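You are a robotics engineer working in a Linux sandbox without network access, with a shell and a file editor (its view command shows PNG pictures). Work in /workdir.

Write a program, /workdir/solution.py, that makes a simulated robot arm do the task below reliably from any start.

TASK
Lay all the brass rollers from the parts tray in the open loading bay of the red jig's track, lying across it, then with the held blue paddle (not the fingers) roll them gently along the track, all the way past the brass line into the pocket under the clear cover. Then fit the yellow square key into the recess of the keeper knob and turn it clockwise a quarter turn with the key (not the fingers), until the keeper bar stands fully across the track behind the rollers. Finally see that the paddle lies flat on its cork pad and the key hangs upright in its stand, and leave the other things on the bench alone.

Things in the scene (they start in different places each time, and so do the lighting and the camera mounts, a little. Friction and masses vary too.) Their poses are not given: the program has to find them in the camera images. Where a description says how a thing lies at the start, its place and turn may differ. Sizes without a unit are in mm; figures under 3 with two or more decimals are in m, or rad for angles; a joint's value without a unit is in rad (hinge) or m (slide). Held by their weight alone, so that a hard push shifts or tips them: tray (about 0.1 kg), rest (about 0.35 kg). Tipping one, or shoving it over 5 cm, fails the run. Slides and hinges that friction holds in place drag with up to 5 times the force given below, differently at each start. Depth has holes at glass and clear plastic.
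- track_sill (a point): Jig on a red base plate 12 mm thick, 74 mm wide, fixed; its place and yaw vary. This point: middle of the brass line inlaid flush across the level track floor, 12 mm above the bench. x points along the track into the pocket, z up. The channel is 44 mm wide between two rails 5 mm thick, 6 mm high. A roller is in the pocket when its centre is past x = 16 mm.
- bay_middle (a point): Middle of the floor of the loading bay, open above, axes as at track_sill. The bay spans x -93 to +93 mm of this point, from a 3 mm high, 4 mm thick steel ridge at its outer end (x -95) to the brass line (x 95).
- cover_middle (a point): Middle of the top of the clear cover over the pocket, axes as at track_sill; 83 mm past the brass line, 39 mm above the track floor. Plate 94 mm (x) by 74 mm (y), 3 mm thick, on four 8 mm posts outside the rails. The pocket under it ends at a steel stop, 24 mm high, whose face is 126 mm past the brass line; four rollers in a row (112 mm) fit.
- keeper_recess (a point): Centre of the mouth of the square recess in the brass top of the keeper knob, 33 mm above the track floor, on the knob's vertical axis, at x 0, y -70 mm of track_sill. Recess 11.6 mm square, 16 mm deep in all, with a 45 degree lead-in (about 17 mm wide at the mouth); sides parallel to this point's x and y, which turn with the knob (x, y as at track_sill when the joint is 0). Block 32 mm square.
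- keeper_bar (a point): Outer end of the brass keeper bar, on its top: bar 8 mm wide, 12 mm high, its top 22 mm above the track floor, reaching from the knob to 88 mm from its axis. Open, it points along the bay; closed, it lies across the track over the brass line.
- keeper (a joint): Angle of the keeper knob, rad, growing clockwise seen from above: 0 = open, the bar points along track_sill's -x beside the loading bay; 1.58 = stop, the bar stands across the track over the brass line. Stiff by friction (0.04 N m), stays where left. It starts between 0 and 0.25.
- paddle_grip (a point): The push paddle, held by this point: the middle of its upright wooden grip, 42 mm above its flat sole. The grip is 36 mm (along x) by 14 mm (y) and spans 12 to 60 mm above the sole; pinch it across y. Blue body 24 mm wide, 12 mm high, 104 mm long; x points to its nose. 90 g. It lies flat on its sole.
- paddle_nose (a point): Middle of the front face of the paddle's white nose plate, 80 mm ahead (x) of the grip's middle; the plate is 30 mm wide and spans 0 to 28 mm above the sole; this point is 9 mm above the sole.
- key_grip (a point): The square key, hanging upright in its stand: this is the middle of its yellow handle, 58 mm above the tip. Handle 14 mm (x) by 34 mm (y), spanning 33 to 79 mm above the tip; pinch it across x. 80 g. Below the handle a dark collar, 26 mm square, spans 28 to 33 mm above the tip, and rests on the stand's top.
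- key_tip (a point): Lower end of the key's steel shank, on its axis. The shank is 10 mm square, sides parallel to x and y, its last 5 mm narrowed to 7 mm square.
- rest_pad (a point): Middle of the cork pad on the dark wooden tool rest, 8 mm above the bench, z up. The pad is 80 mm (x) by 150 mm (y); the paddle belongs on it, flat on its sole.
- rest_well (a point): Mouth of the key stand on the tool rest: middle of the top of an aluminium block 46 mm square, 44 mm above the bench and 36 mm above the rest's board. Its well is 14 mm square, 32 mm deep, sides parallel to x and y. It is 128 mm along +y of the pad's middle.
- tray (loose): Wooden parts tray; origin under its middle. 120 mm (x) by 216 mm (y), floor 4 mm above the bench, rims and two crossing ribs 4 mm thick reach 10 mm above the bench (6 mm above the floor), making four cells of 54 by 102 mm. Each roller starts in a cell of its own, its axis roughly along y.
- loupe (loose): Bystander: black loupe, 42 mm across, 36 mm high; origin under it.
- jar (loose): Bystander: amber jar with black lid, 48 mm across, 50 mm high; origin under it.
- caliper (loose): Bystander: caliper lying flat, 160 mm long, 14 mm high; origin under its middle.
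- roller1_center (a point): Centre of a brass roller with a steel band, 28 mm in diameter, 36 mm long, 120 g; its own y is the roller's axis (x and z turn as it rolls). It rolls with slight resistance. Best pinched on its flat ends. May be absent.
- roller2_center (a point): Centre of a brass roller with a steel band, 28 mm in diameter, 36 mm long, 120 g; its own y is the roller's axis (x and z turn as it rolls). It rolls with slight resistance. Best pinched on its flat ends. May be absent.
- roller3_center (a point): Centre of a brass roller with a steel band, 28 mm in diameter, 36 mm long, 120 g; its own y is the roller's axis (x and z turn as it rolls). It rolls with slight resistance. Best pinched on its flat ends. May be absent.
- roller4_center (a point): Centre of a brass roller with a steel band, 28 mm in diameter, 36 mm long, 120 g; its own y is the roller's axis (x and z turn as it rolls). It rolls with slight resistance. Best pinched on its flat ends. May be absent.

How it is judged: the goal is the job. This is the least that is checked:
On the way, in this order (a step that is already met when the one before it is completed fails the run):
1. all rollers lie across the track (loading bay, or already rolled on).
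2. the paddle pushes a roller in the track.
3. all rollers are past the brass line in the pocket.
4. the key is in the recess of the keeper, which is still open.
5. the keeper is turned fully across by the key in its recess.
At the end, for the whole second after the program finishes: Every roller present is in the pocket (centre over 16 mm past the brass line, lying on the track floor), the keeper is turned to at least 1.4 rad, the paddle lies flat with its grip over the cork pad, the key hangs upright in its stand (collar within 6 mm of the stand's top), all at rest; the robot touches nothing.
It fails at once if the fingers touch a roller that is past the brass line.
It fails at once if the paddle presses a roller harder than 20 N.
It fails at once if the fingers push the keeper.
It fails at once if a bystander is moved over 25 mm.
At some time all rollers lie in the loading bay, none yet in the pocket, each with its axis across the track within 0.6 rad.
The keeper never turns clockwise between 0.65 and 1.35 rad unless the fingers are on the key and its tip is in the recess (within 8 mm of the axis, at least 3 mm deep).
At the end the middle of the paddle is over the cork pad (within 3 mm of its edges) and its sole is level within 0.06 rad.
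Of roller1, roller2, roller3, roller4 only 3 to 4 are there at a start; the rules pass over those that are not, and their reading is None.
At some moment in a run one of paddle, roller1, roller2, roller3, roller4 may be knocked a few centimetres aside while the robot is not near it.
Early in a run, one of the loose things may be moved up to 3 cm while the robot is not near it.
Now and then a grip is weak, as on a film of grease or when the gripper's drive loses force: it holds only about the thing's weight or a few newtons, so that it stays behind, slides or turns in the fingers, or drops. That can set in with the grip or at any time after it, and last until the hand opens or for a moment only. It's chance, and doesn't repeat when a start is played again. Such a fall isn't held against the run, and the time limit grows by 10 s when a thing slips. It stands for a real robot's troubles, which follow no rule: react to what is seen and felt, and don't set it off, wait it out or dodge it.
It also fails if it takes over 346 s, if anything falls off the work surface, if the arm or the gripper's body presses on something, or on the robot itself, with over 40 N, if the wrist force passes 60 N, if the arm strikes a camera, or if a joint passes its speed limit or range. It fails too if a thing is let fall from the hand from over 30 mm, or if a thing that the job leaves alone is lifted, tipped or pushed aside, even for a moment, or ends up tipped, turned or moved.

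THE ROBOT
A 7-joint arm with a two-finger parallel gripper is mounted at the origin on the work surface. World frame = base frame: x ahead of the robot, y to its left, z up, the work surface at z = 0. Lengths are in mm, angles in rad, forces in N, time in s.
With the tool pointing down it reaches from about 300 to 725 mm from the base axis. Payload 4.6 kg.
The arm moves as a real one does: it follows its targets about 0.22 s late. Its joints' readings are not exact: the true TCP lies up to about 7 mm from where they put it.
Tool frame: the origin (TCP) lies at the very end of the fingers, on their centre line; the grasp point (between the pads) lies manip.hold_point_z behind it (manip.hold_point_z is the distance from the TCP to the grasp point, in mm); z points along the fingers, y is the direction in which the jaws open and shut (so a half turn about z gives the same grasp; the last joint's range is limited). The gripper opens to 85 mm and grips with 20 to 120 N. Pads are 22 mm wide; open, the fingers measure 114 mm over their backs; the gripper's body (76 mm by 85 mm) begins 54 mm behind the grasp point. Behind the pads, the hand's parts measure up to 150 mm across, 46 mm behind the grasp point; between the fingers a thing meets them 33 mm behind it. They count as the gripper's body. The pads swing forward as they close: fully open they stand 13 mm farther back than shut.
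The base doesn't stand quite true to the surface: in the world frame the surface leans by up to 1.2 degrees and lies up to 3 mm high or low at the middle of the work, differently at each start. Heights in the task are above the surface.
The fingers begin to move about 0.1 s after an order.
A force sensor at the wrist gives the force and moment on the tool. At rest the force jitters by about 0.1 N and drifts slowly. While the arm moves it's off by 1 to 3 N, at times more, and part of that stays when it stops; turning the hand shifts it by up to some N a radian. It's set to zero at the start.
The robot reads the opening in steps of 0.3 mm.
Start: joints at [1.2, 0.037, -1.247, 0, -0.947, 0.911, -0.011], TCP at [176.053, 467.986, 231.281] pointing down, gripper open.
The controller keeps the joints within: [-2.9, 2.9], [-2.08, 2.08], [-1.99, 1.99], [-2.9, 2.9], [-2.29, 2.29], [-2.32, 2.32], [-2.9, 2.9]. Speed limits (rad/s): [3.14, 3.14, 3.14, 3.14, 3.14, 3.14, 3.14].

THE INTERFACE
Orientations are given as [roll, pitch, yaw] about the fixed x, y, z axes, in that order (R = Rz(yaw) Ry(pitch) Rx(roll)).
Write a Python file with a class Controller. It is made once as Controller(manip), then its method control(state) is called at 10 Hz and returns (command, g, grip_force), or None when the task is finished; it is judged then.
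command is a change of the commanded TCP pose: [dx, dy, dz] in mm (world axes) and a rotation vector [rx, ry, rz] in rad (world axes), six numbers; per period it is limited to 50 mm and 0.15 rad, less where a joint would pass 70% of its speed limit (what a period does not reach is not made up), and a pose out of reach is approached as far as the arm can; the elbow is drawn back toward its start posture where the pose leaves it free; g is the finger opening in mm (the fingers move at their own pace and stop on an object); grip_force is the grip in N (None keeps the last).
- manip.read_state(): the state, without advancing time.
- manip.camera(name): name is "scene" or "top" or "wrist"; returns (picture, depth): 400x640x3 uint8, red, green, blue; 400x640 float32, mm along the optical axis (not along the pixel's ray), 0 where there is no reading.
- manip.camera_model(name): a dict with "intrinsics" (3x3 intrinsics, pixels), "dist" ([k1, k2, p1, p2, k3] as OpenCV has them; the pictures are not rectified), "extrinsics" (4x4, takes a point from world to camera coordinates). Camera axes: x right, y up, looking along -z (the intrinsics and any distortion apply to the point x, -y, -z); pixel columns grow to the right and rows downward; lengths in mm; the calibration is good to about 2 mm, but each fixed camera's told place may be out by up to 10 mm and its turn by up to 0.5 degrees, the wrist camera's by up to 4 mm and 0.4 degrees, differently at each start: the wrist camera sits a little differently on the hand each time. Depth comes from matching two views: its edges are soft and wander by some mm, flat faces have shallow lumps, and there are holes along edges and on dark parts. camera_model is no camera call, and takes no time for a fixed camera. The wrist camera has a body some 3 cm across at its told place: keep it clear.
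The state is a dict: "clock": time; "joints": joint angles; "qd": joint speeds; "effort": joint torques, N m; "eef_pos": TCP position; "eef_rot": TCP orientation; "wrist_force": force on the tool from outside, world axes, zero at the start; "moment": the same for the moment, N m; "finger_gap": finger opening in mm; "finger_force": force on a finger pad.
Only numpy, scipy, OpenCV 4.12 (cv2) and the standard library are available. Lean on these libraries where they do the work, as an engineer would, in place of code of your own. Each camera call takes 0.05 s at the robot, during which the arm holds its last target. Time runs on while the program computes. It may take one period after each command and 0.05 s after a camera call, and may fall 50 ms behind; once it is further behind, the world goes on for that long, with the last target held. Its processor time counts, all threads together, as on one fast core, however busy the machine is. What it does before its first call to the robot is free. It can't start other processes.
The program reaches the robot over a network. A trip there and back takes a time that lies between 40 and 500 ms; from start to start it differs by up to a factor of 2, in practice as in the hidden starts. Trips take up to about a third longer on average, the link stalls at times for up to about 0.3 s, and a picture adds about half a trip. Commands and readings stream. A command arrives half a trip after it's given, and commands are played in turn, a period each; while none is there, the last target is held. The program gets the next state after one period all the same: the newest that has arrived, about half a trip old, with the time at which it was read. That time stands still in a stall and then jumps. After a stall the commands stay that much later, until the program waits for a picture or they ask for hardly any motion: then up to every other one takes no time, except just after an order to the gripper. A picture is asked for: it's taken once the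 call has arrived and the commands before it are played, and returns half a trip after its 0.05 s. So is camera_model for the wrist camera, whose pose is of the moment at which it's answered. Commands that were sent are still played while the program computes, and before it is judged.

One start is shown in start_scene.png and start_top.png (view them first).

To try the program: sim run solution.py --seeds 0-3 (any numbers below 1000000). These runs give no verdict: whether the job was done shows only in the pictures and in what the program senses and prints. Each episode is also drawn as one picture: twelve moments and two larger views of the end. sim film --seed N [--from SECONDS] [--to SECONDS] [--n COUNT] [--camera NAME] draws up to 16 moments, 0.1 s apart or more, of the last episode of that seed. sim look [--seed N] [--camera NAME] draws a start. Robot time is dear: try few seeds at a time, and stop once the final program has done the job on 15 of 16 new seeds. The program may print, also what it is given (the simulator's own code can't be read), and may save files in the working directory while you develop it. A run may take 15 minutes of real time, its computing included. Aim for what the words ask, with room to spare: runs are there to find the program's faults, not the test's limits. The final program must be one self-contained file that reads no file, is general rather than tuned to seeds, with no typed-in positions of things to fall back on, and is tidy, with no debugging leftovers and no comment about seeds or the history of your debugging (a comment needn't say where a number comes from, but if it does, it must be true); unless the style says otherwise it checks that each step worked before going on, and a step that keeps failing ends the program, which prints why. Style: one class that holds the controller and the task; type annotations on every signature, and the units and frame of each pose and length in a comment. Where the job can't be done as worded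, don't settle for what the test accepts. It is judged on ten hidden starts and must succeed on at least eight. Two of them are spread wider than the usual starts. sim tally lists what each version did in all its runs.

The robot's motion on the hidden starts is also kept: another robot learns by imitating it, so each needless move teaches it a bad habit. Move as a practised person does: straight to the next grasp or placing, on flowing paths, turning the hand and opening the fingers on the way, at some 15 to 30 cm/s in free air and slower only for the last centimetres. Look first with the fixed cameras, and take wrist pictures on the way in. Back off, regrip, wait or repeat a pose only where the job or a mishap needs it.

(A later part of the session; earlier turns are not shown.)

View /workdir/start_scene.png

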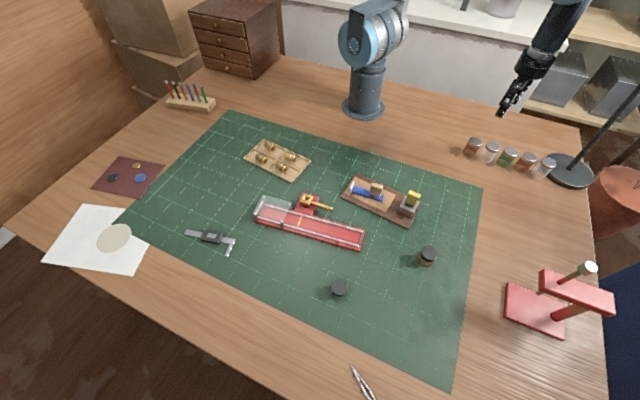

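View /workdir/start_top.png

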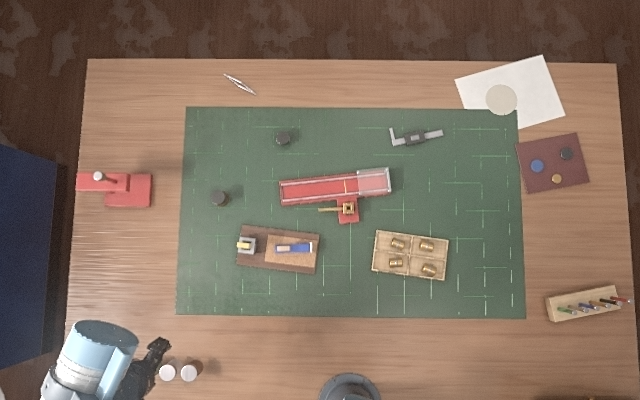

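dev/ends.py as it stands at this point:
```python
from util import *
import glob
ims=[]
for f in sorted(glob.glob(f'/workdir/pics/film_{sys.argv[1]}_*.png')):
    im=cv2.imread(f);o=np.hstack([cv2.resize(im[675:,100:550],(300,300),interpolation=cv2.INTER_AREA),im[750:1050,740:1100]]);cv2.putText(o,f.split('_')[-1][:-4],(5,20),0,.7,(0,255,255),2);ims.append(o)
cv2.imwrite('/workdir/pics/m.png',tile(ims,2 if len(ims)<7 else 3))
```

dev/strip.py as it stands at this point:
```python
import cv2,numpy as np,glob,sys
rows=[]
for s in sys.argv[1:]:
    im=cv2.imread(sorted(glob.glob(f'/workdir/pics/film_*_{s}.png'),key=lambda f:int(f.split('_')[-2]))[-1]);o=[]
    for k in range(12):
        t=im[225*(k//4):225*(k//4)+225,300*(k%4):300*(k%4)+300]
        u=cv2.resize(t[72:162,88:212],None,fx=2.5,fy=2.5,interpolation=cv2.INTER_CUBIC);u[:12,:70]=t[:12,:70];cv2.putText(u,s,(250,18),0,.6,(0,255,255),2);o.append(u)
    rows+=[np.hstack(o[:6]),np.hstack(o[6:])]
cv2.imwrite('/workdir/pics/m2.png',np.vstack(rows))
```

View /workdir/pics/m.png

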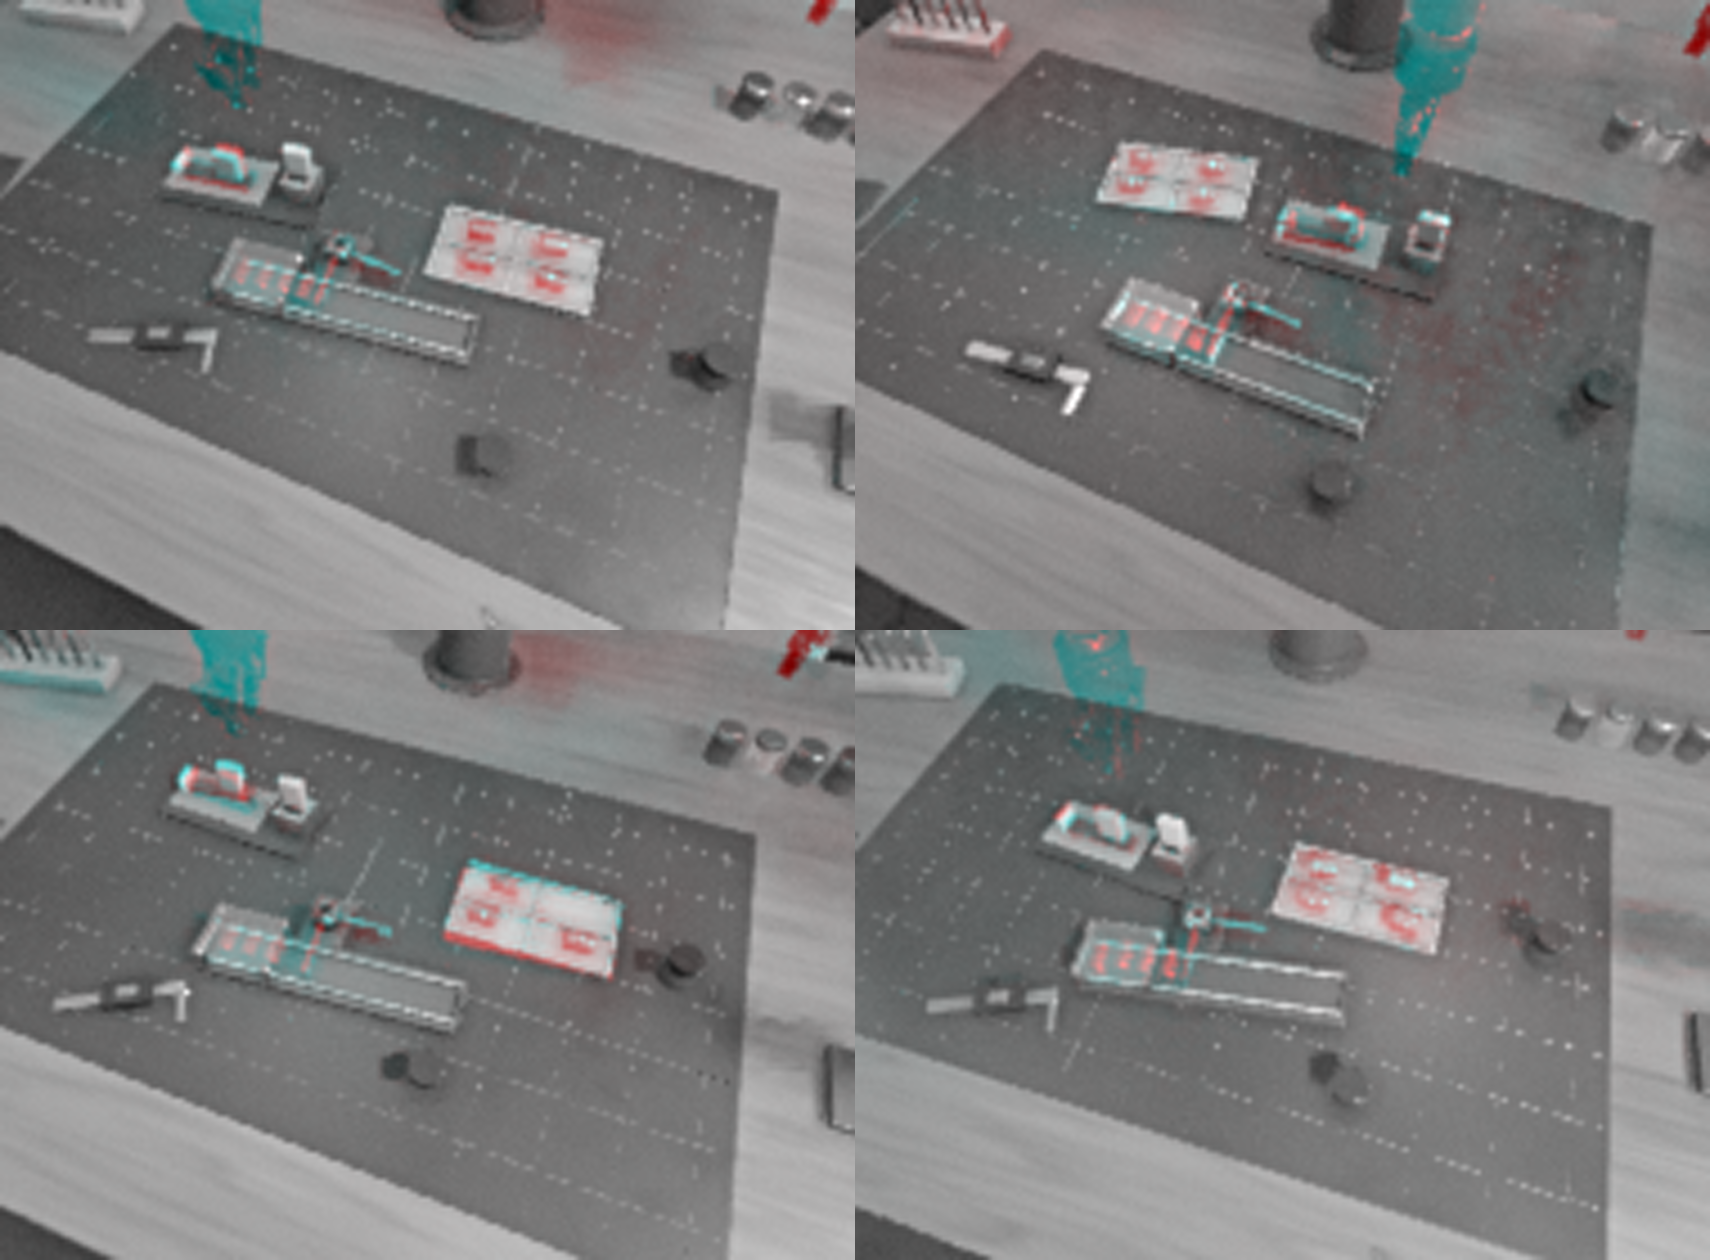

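```bash
cd /workdir && sim film --seed 134 --from 0 --to 30 --n 16 --camera scene; python3 - <<'EOF'
import cv2,numpy as np,glob,os
im=cv2.imread(max(glob.glob('pics/part_*_134.png'),key=os.path.getmtime))
def fr(k): return im[225*(k//4):225*(k//4)+225,300*(k%4):300*(k%4)+300]
g=lambda x:cv2.resize(cv2.cvtColor(x[88:138,148:212],cv2.COLOR_BGR2GRAY),None,fx=6,fy=6,interpolation=cv2.INTER_CUBIC)
o=[]
for k in range(16):
    u=np.dstack([g(fr(0)),g(fr(0)),g(fr(k))]);u[:12,:70]=fr(k)[:12,:70];o.append(u)
cv2.imwrite('pics/m.png',np.vstack([np.hstack(o[i:i+4]) for i in range(0,16,4)]))
EOF
```

View /workdir/pics/m.png

```text
picture: /workdir/pics/part_12_134.png
```

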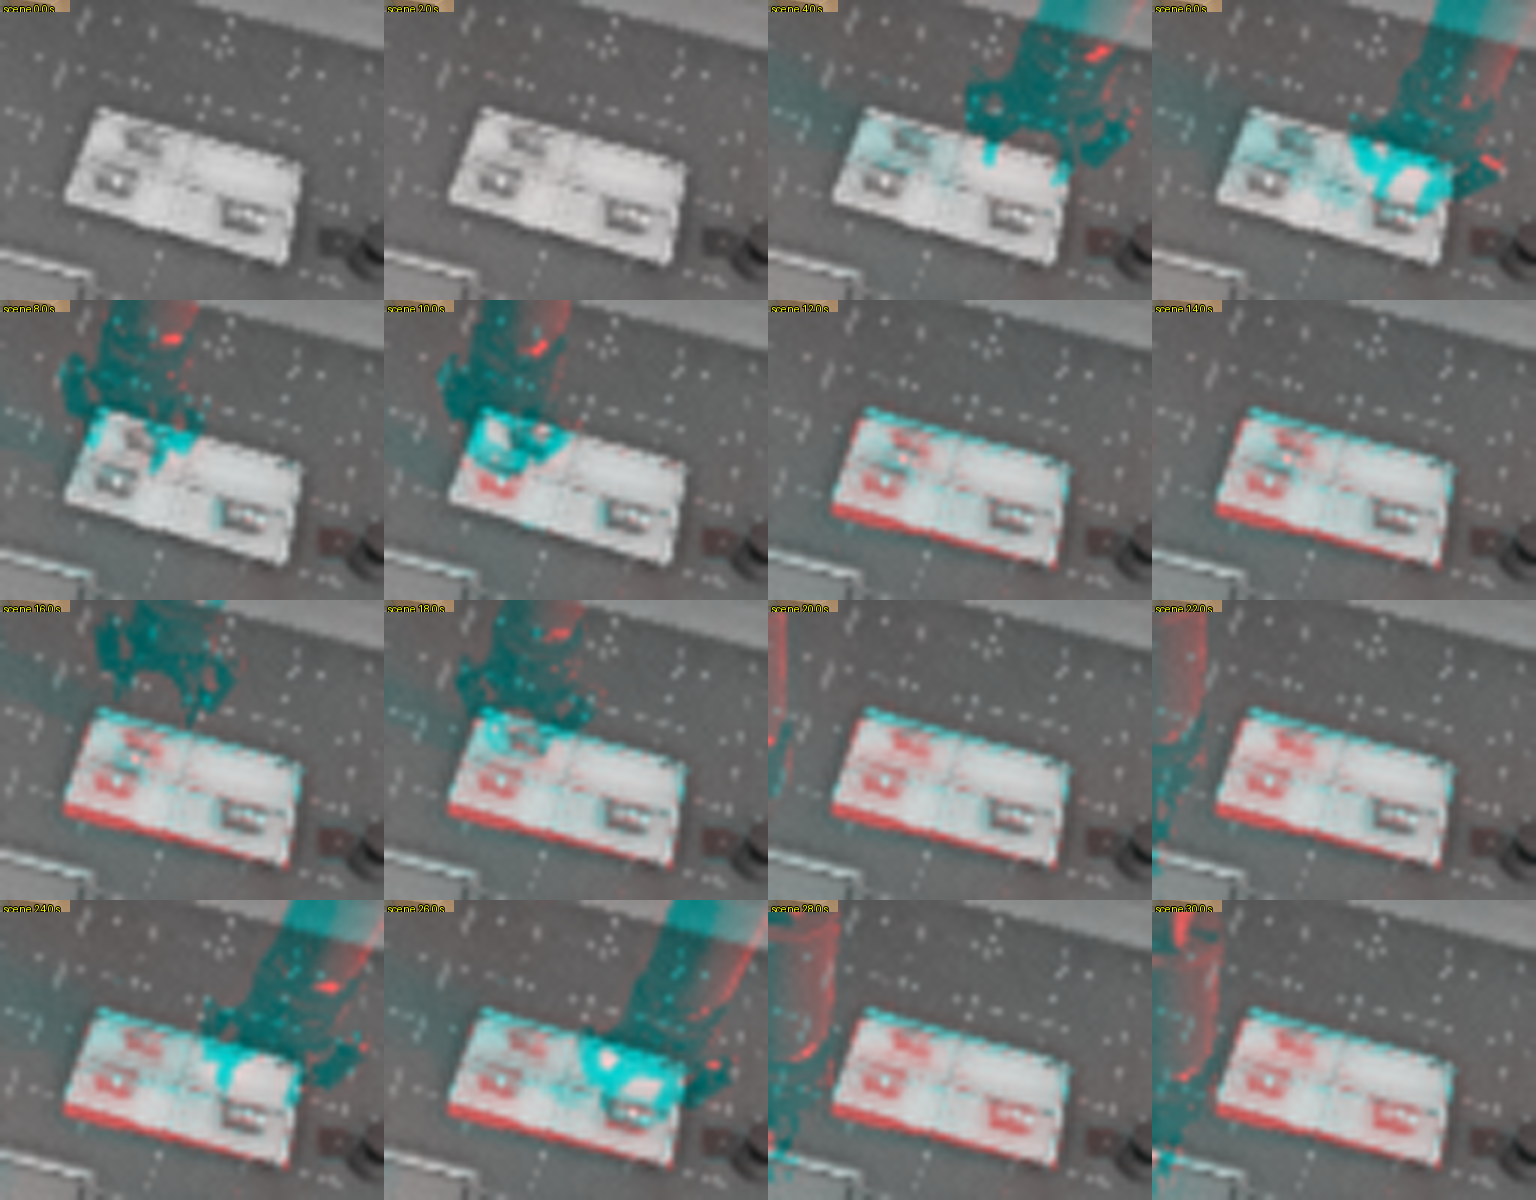

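```bash
cd /workdir && sim film --seed 134 --from 9.7 --to 12.0 --n 16 --camera scene; python3 - <<'EOF'
import cv2,numpy as np,glob,os
im=cv2.imread(max(glob.glob('pics/part_*_134.png'),key=os.path.getmtime))
ref=cv2.imread(glob.glob('pics/film_*_134.png')[0])[:225,:300]
def fr(k): return im[225*(k//4):225*(k//4)+225,300*(k%4):300*(k%4)+300]
g=lambda x:cv2.resize(cv2.cvtColor(x[85:140,125:212],cv2.COLOR_BGR2GRAY),None,fx=5,fy=5,interpolation=cv2.INTER_CUBIC)
o=[]
for k in range(16):
    u=np.dstack([g(ref),g(ref),g(fr(k))]);u[:12,:70]=fr(k)[:12,:70];o.append(u)
cv2.imwrite('pics/m.png',np.vstack([np.hstack(o[i:i+4]) for i in range(0,16,4)]))
EOF
```

View /workdir/pics/m.png

```text
picture: /workdir/pics/part_13_134.png
```

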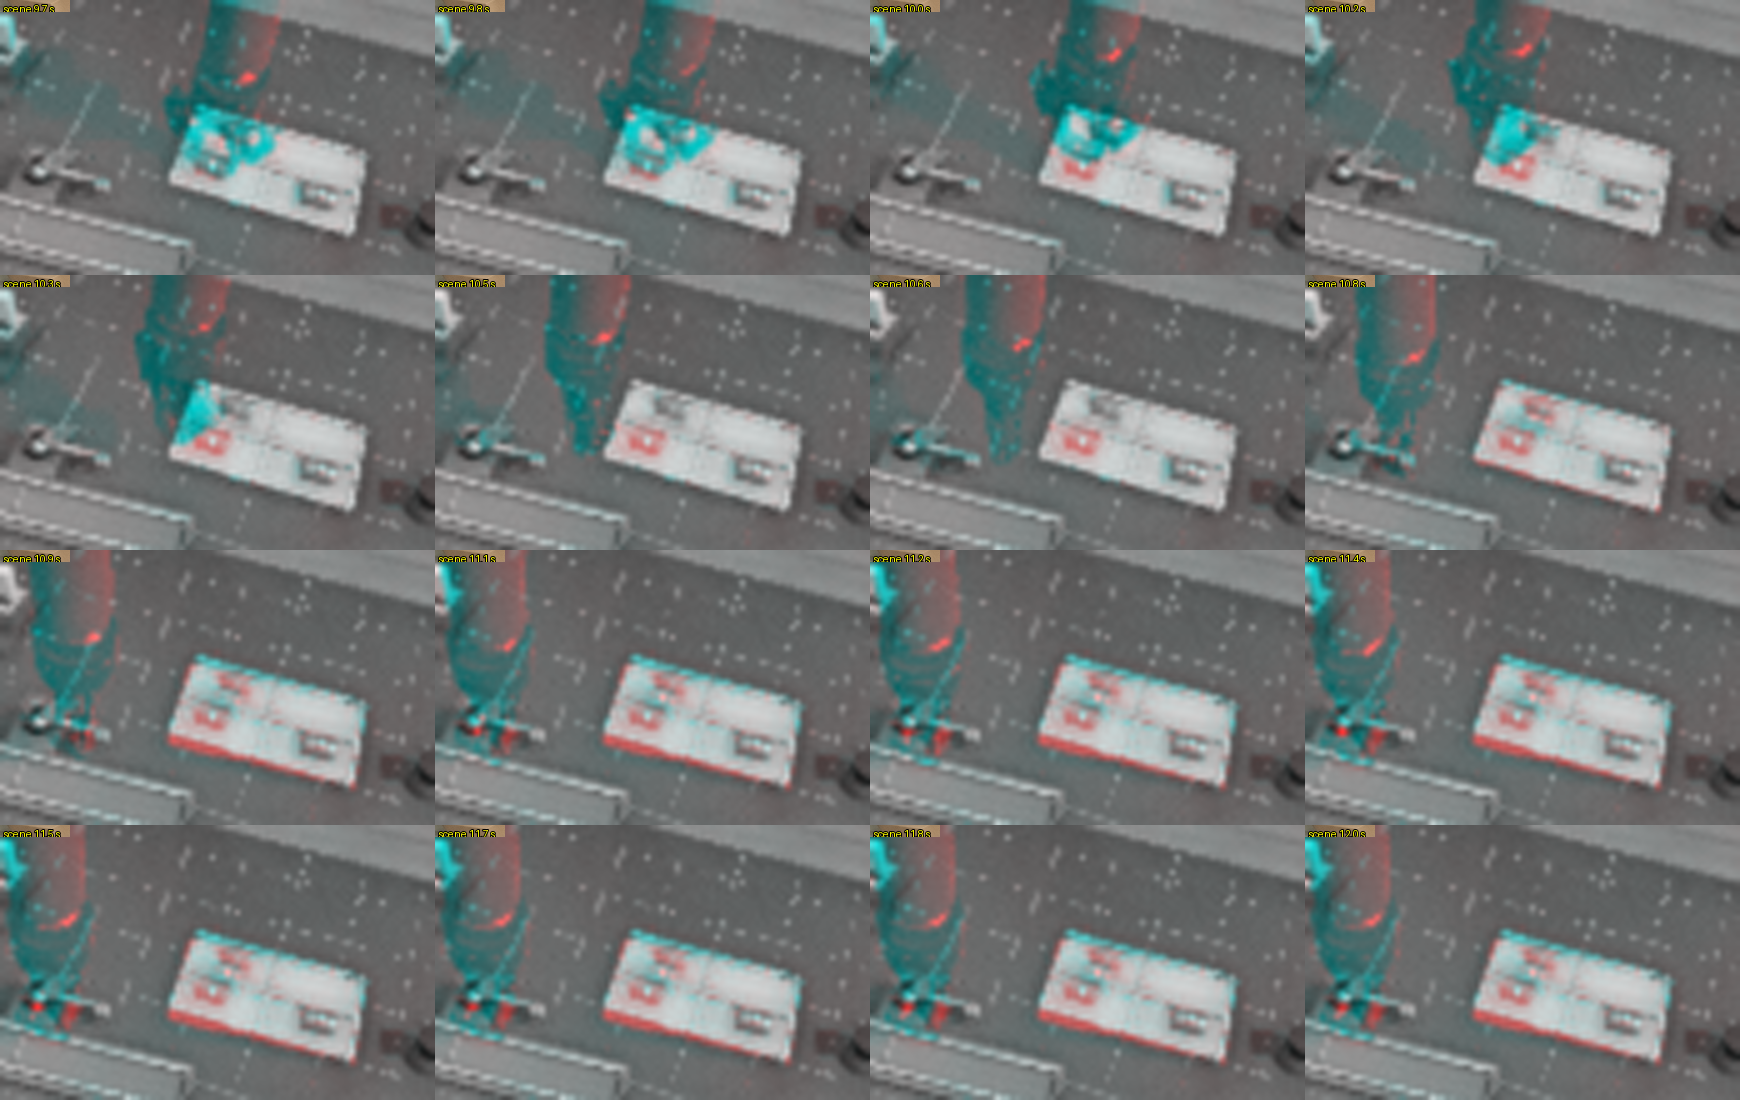

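```bash
cd /workdir && sim run solution.py --seeds 136-139 | grep -v drawn; sim tally | tail -1; n=$(ls -t pics | grep film | head -1 | cut -d_ -f2); python3 dev/ends.py $n; python3 dev/strip.py 136 137 138 139
```

View /workdir/pics/m.png

View /workdir/pics/m2.png

```text
seed 136: ran (63.32 s, 0.68 s of it while the program computed)
  peaks (forces smoothed over 0.04 s; joint_speed as a share of its limit): {'wrist_N': 12.02, 'joint_speed': 0.58}
  printed:
    Done: rollers in the pocket, keeper shut, paddle and key put away
seed 137: ran (67.05 s, 0.82 s of it while the program computed)
  peaks (forces smoothed over 0.04 s; joint_speed as a share of its limit): {'wrist_N': 14.98, 'joint_speed': 0.41}
  printed:
    Done: rollers in the pocket, keeper shut, paddle and key put away
seed 138: ran (91.18 s, 0.91 s of it while the program computed)
  peaks (forces smoothed over 0.04 s; joint_speed as a share of its limit): {'wrist_N': 13.16, 'joint_speed': 0.59}
  printed:
    62.6 s, push rollers: the grip faltered
    Done: rollers in the pocket, keeper shut, paddle and key put away
seed 139: ran (73.08 s, 0.96 s of it while the program computed)
  peaks (forces smoothed over 0.04 s; joint_speed as a share of its limit): {'wrist_N': 16.08, 'joint_speed': 0.55}
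  printed:
    Done: rollers in the pocket, keeper shut, paddle and key put away
4 run
version 27, solution.py as it stands: 16 runs, on seeds 124-139; peak wrist force 16 N, highest fall 5 mm, largest shift of a thing to be left alone 16 mm
```

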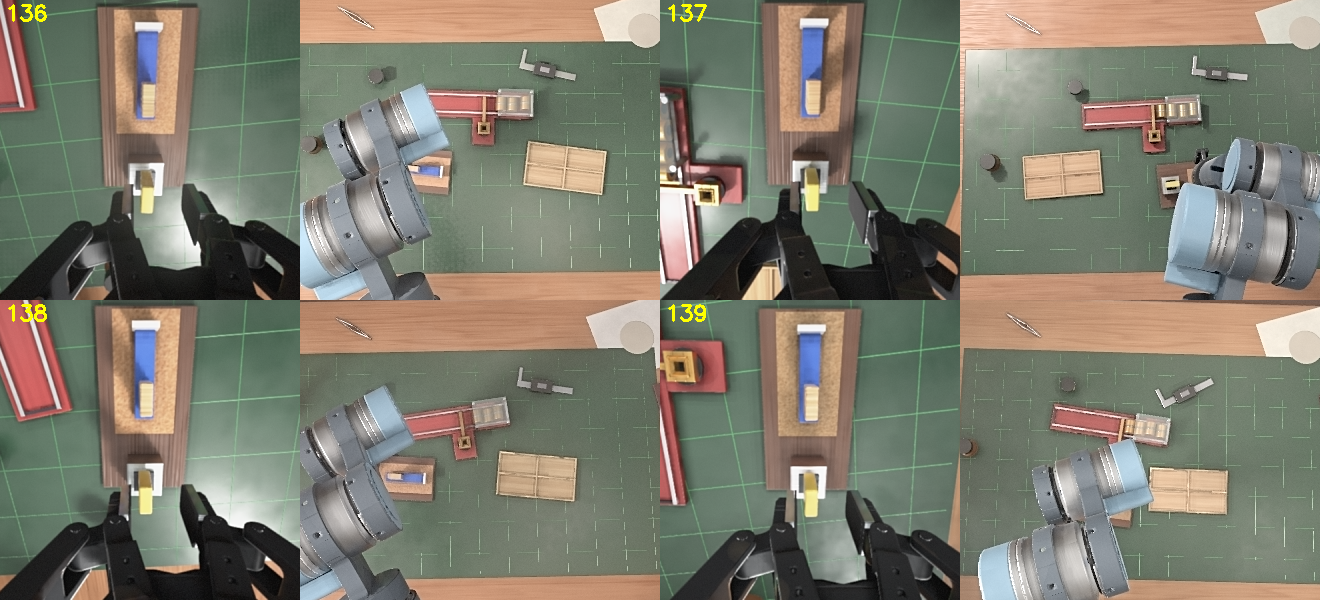

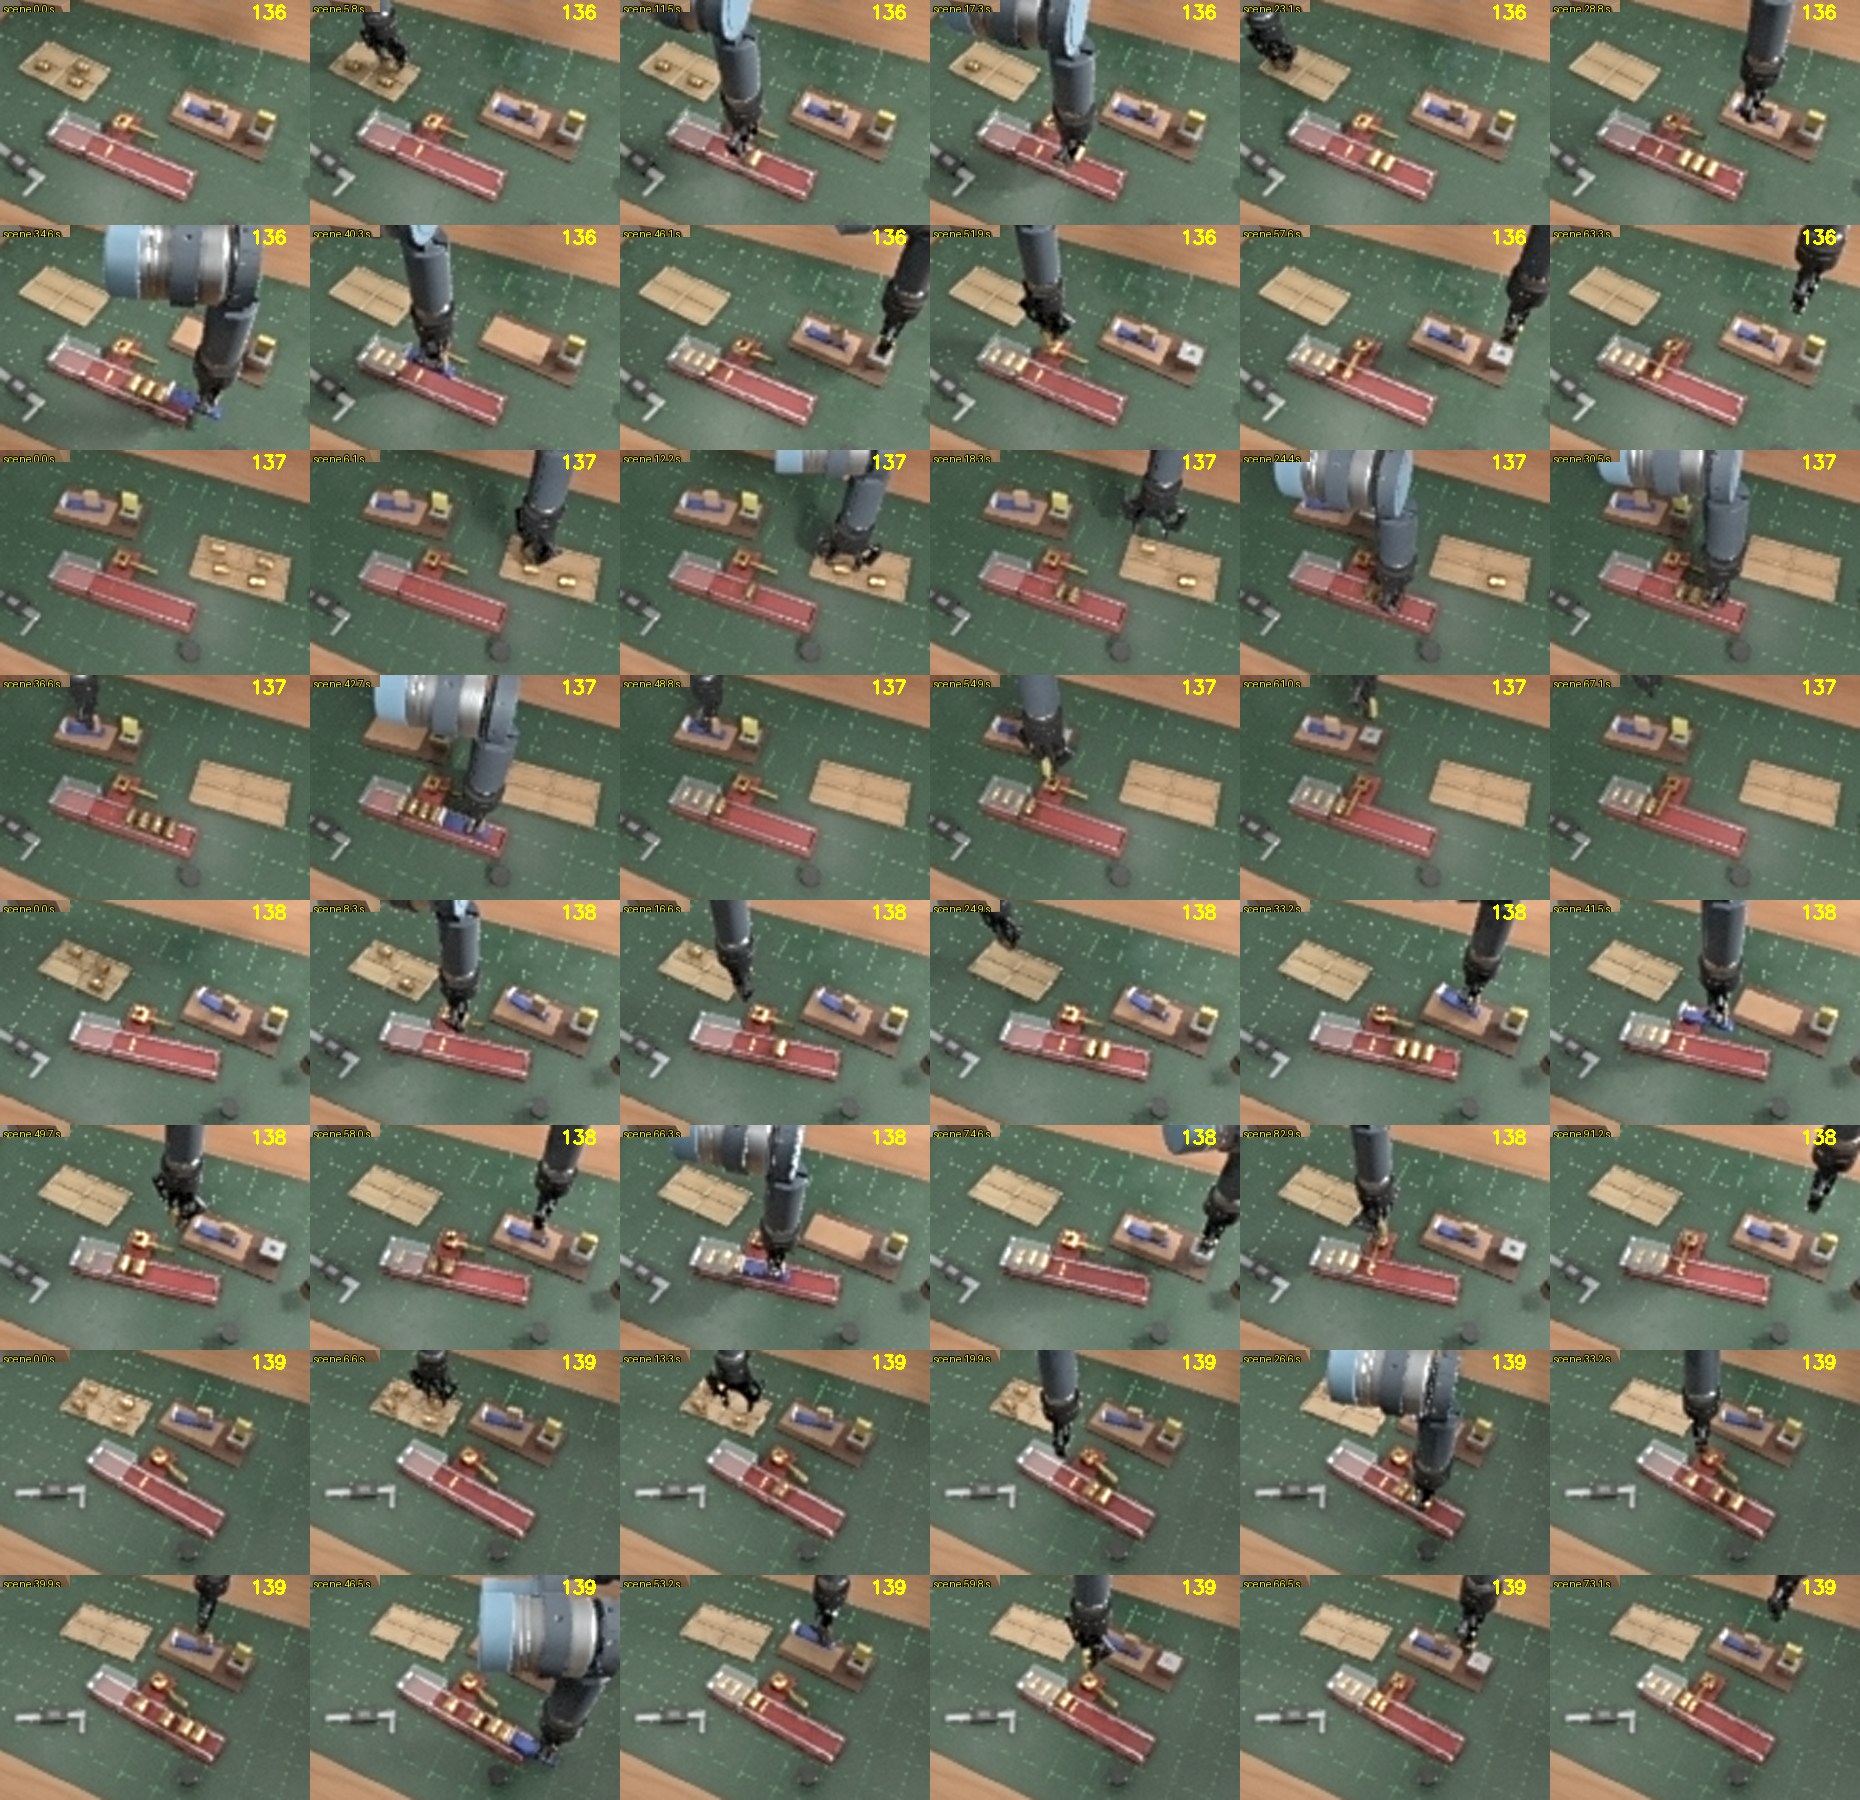

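```bash
cd /workdir && sim film --seed 139 --from 33.2 --to 40.2 --n 8 --camera wrist; python3 - <<'EOF'
import cv2,glob,os
im=cv2.imread(max(glob.glob('pics/part_*_139.png'),key=os.path.getmtime));cv2.imwrite('pics/m.png',cv2.resize(im,None,fx=1.5,fy=1.5,interpolation=cv2.INTER_CUBIC))
EOF
md5sum solution.py; python3 - <<'EOF'
import ast,re
s=open('/workdir/solution.py').read();t=ast.parse(s)
for n in ast.walk(t):
    if isinstance(n,ast.FunctionDef):
        if n.returns is None or any(a.annotation is None for a in n.args.args if a.arg!='self'): print('untyped',n.name)
        if len(re.findall(r'\b'+n.name+r'\b',s))<2 and n.name not in('__init__','control'): print('unused',n.name)
for c in set(re.findall(r'\b[A-Z][A-Z_]{3,}\b',s)):
    if len(re.findall(r'\b'+c+r'\b',s))<2: print('unused',c)
print([l.strip() for l in s.splitlines() if re.search(r'seed|debug|open\(|TODO',l)], sum(isinstance(n,ast.ClassDef) for n in ast.walk(t)), len(s.splitlines()))
EOF
```

View /workdir/pics/m.png

```text
picture: /workdir/pics/part_14_139.png
7572adf26fdaa23e14c96a8359b09b62  solution.py
unused MORPH_CLOSE
unused MORPH_OPEN
[] 1 1301
```

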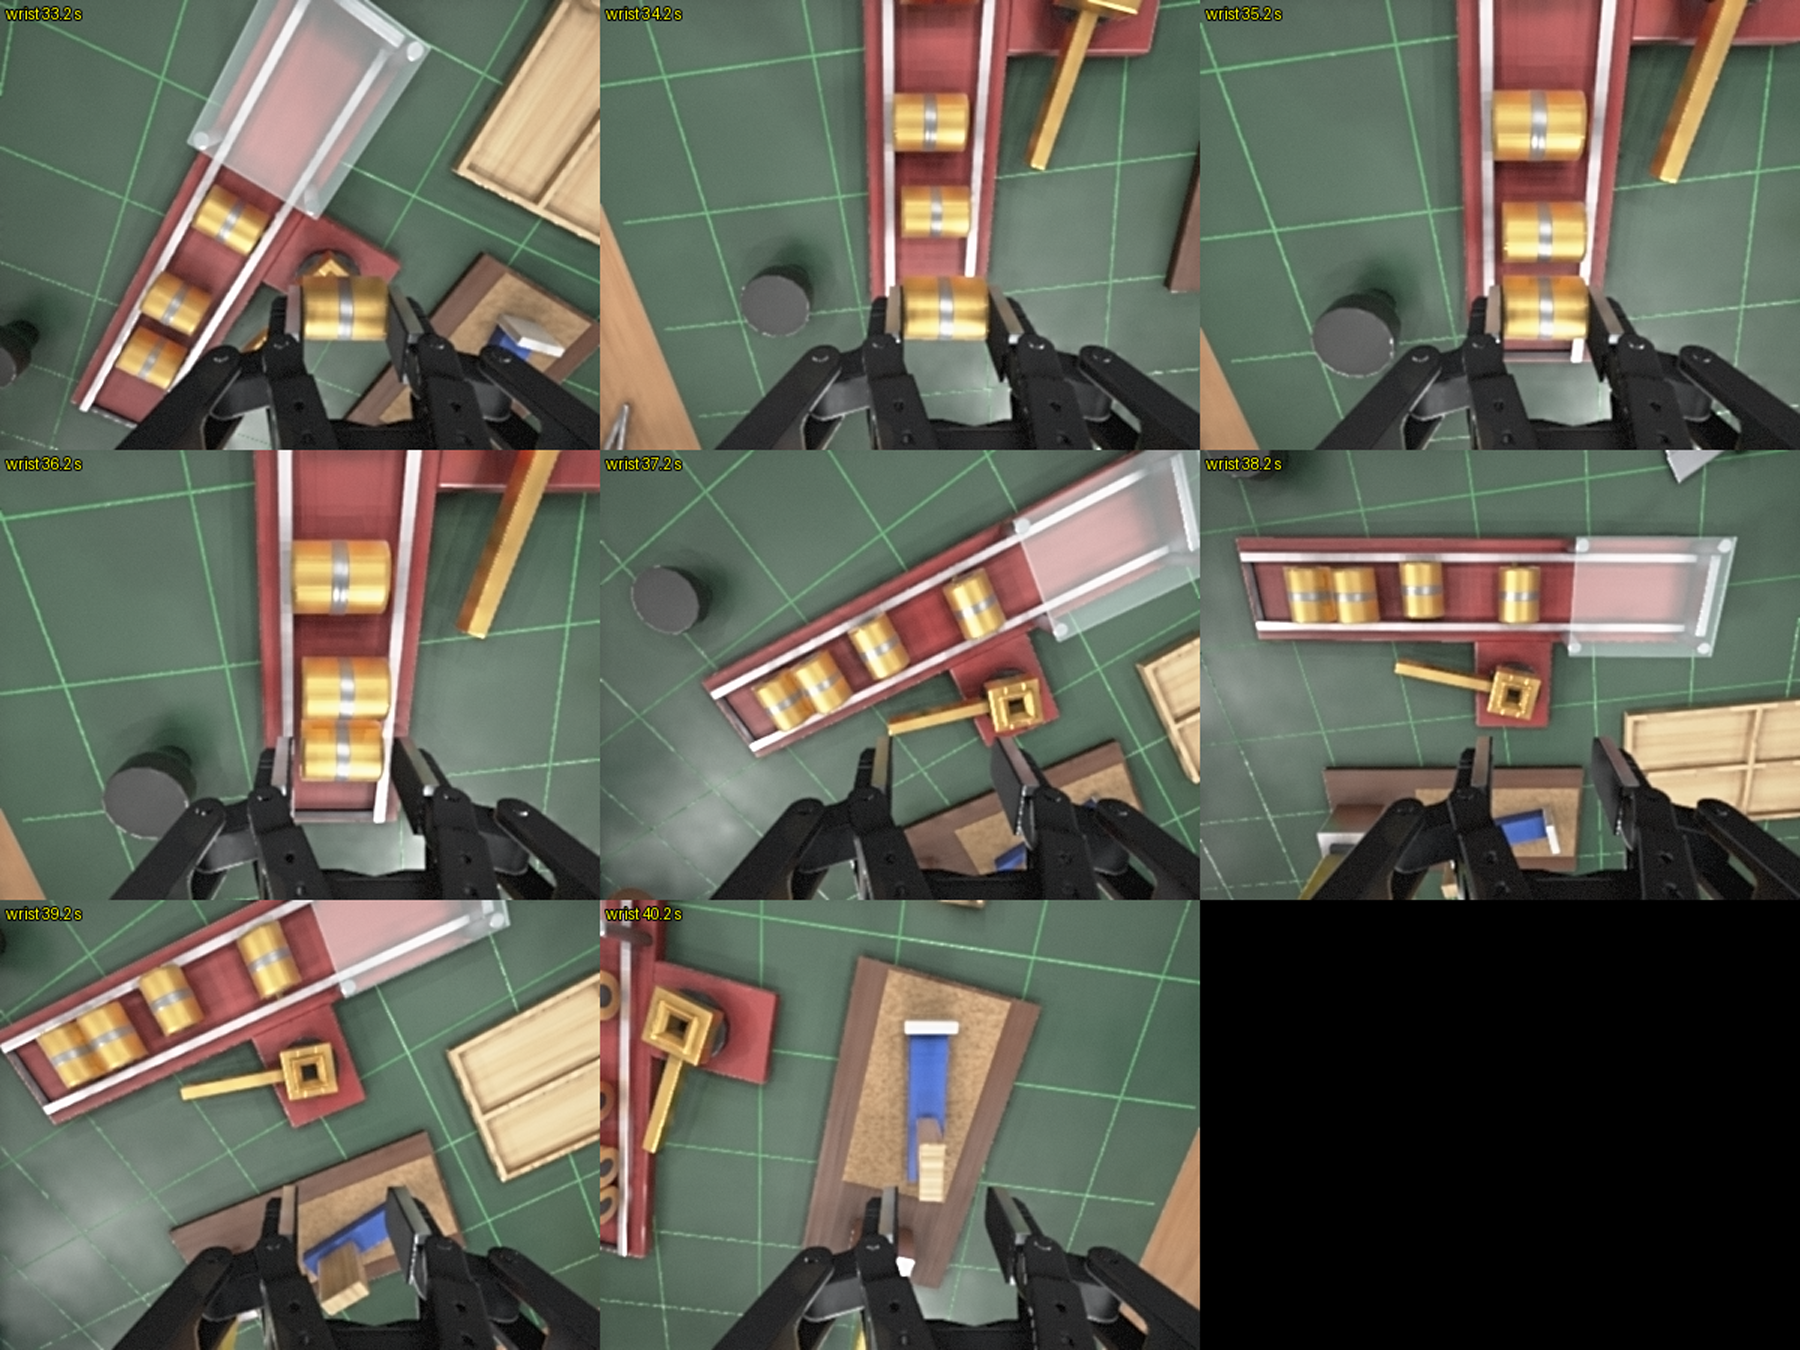

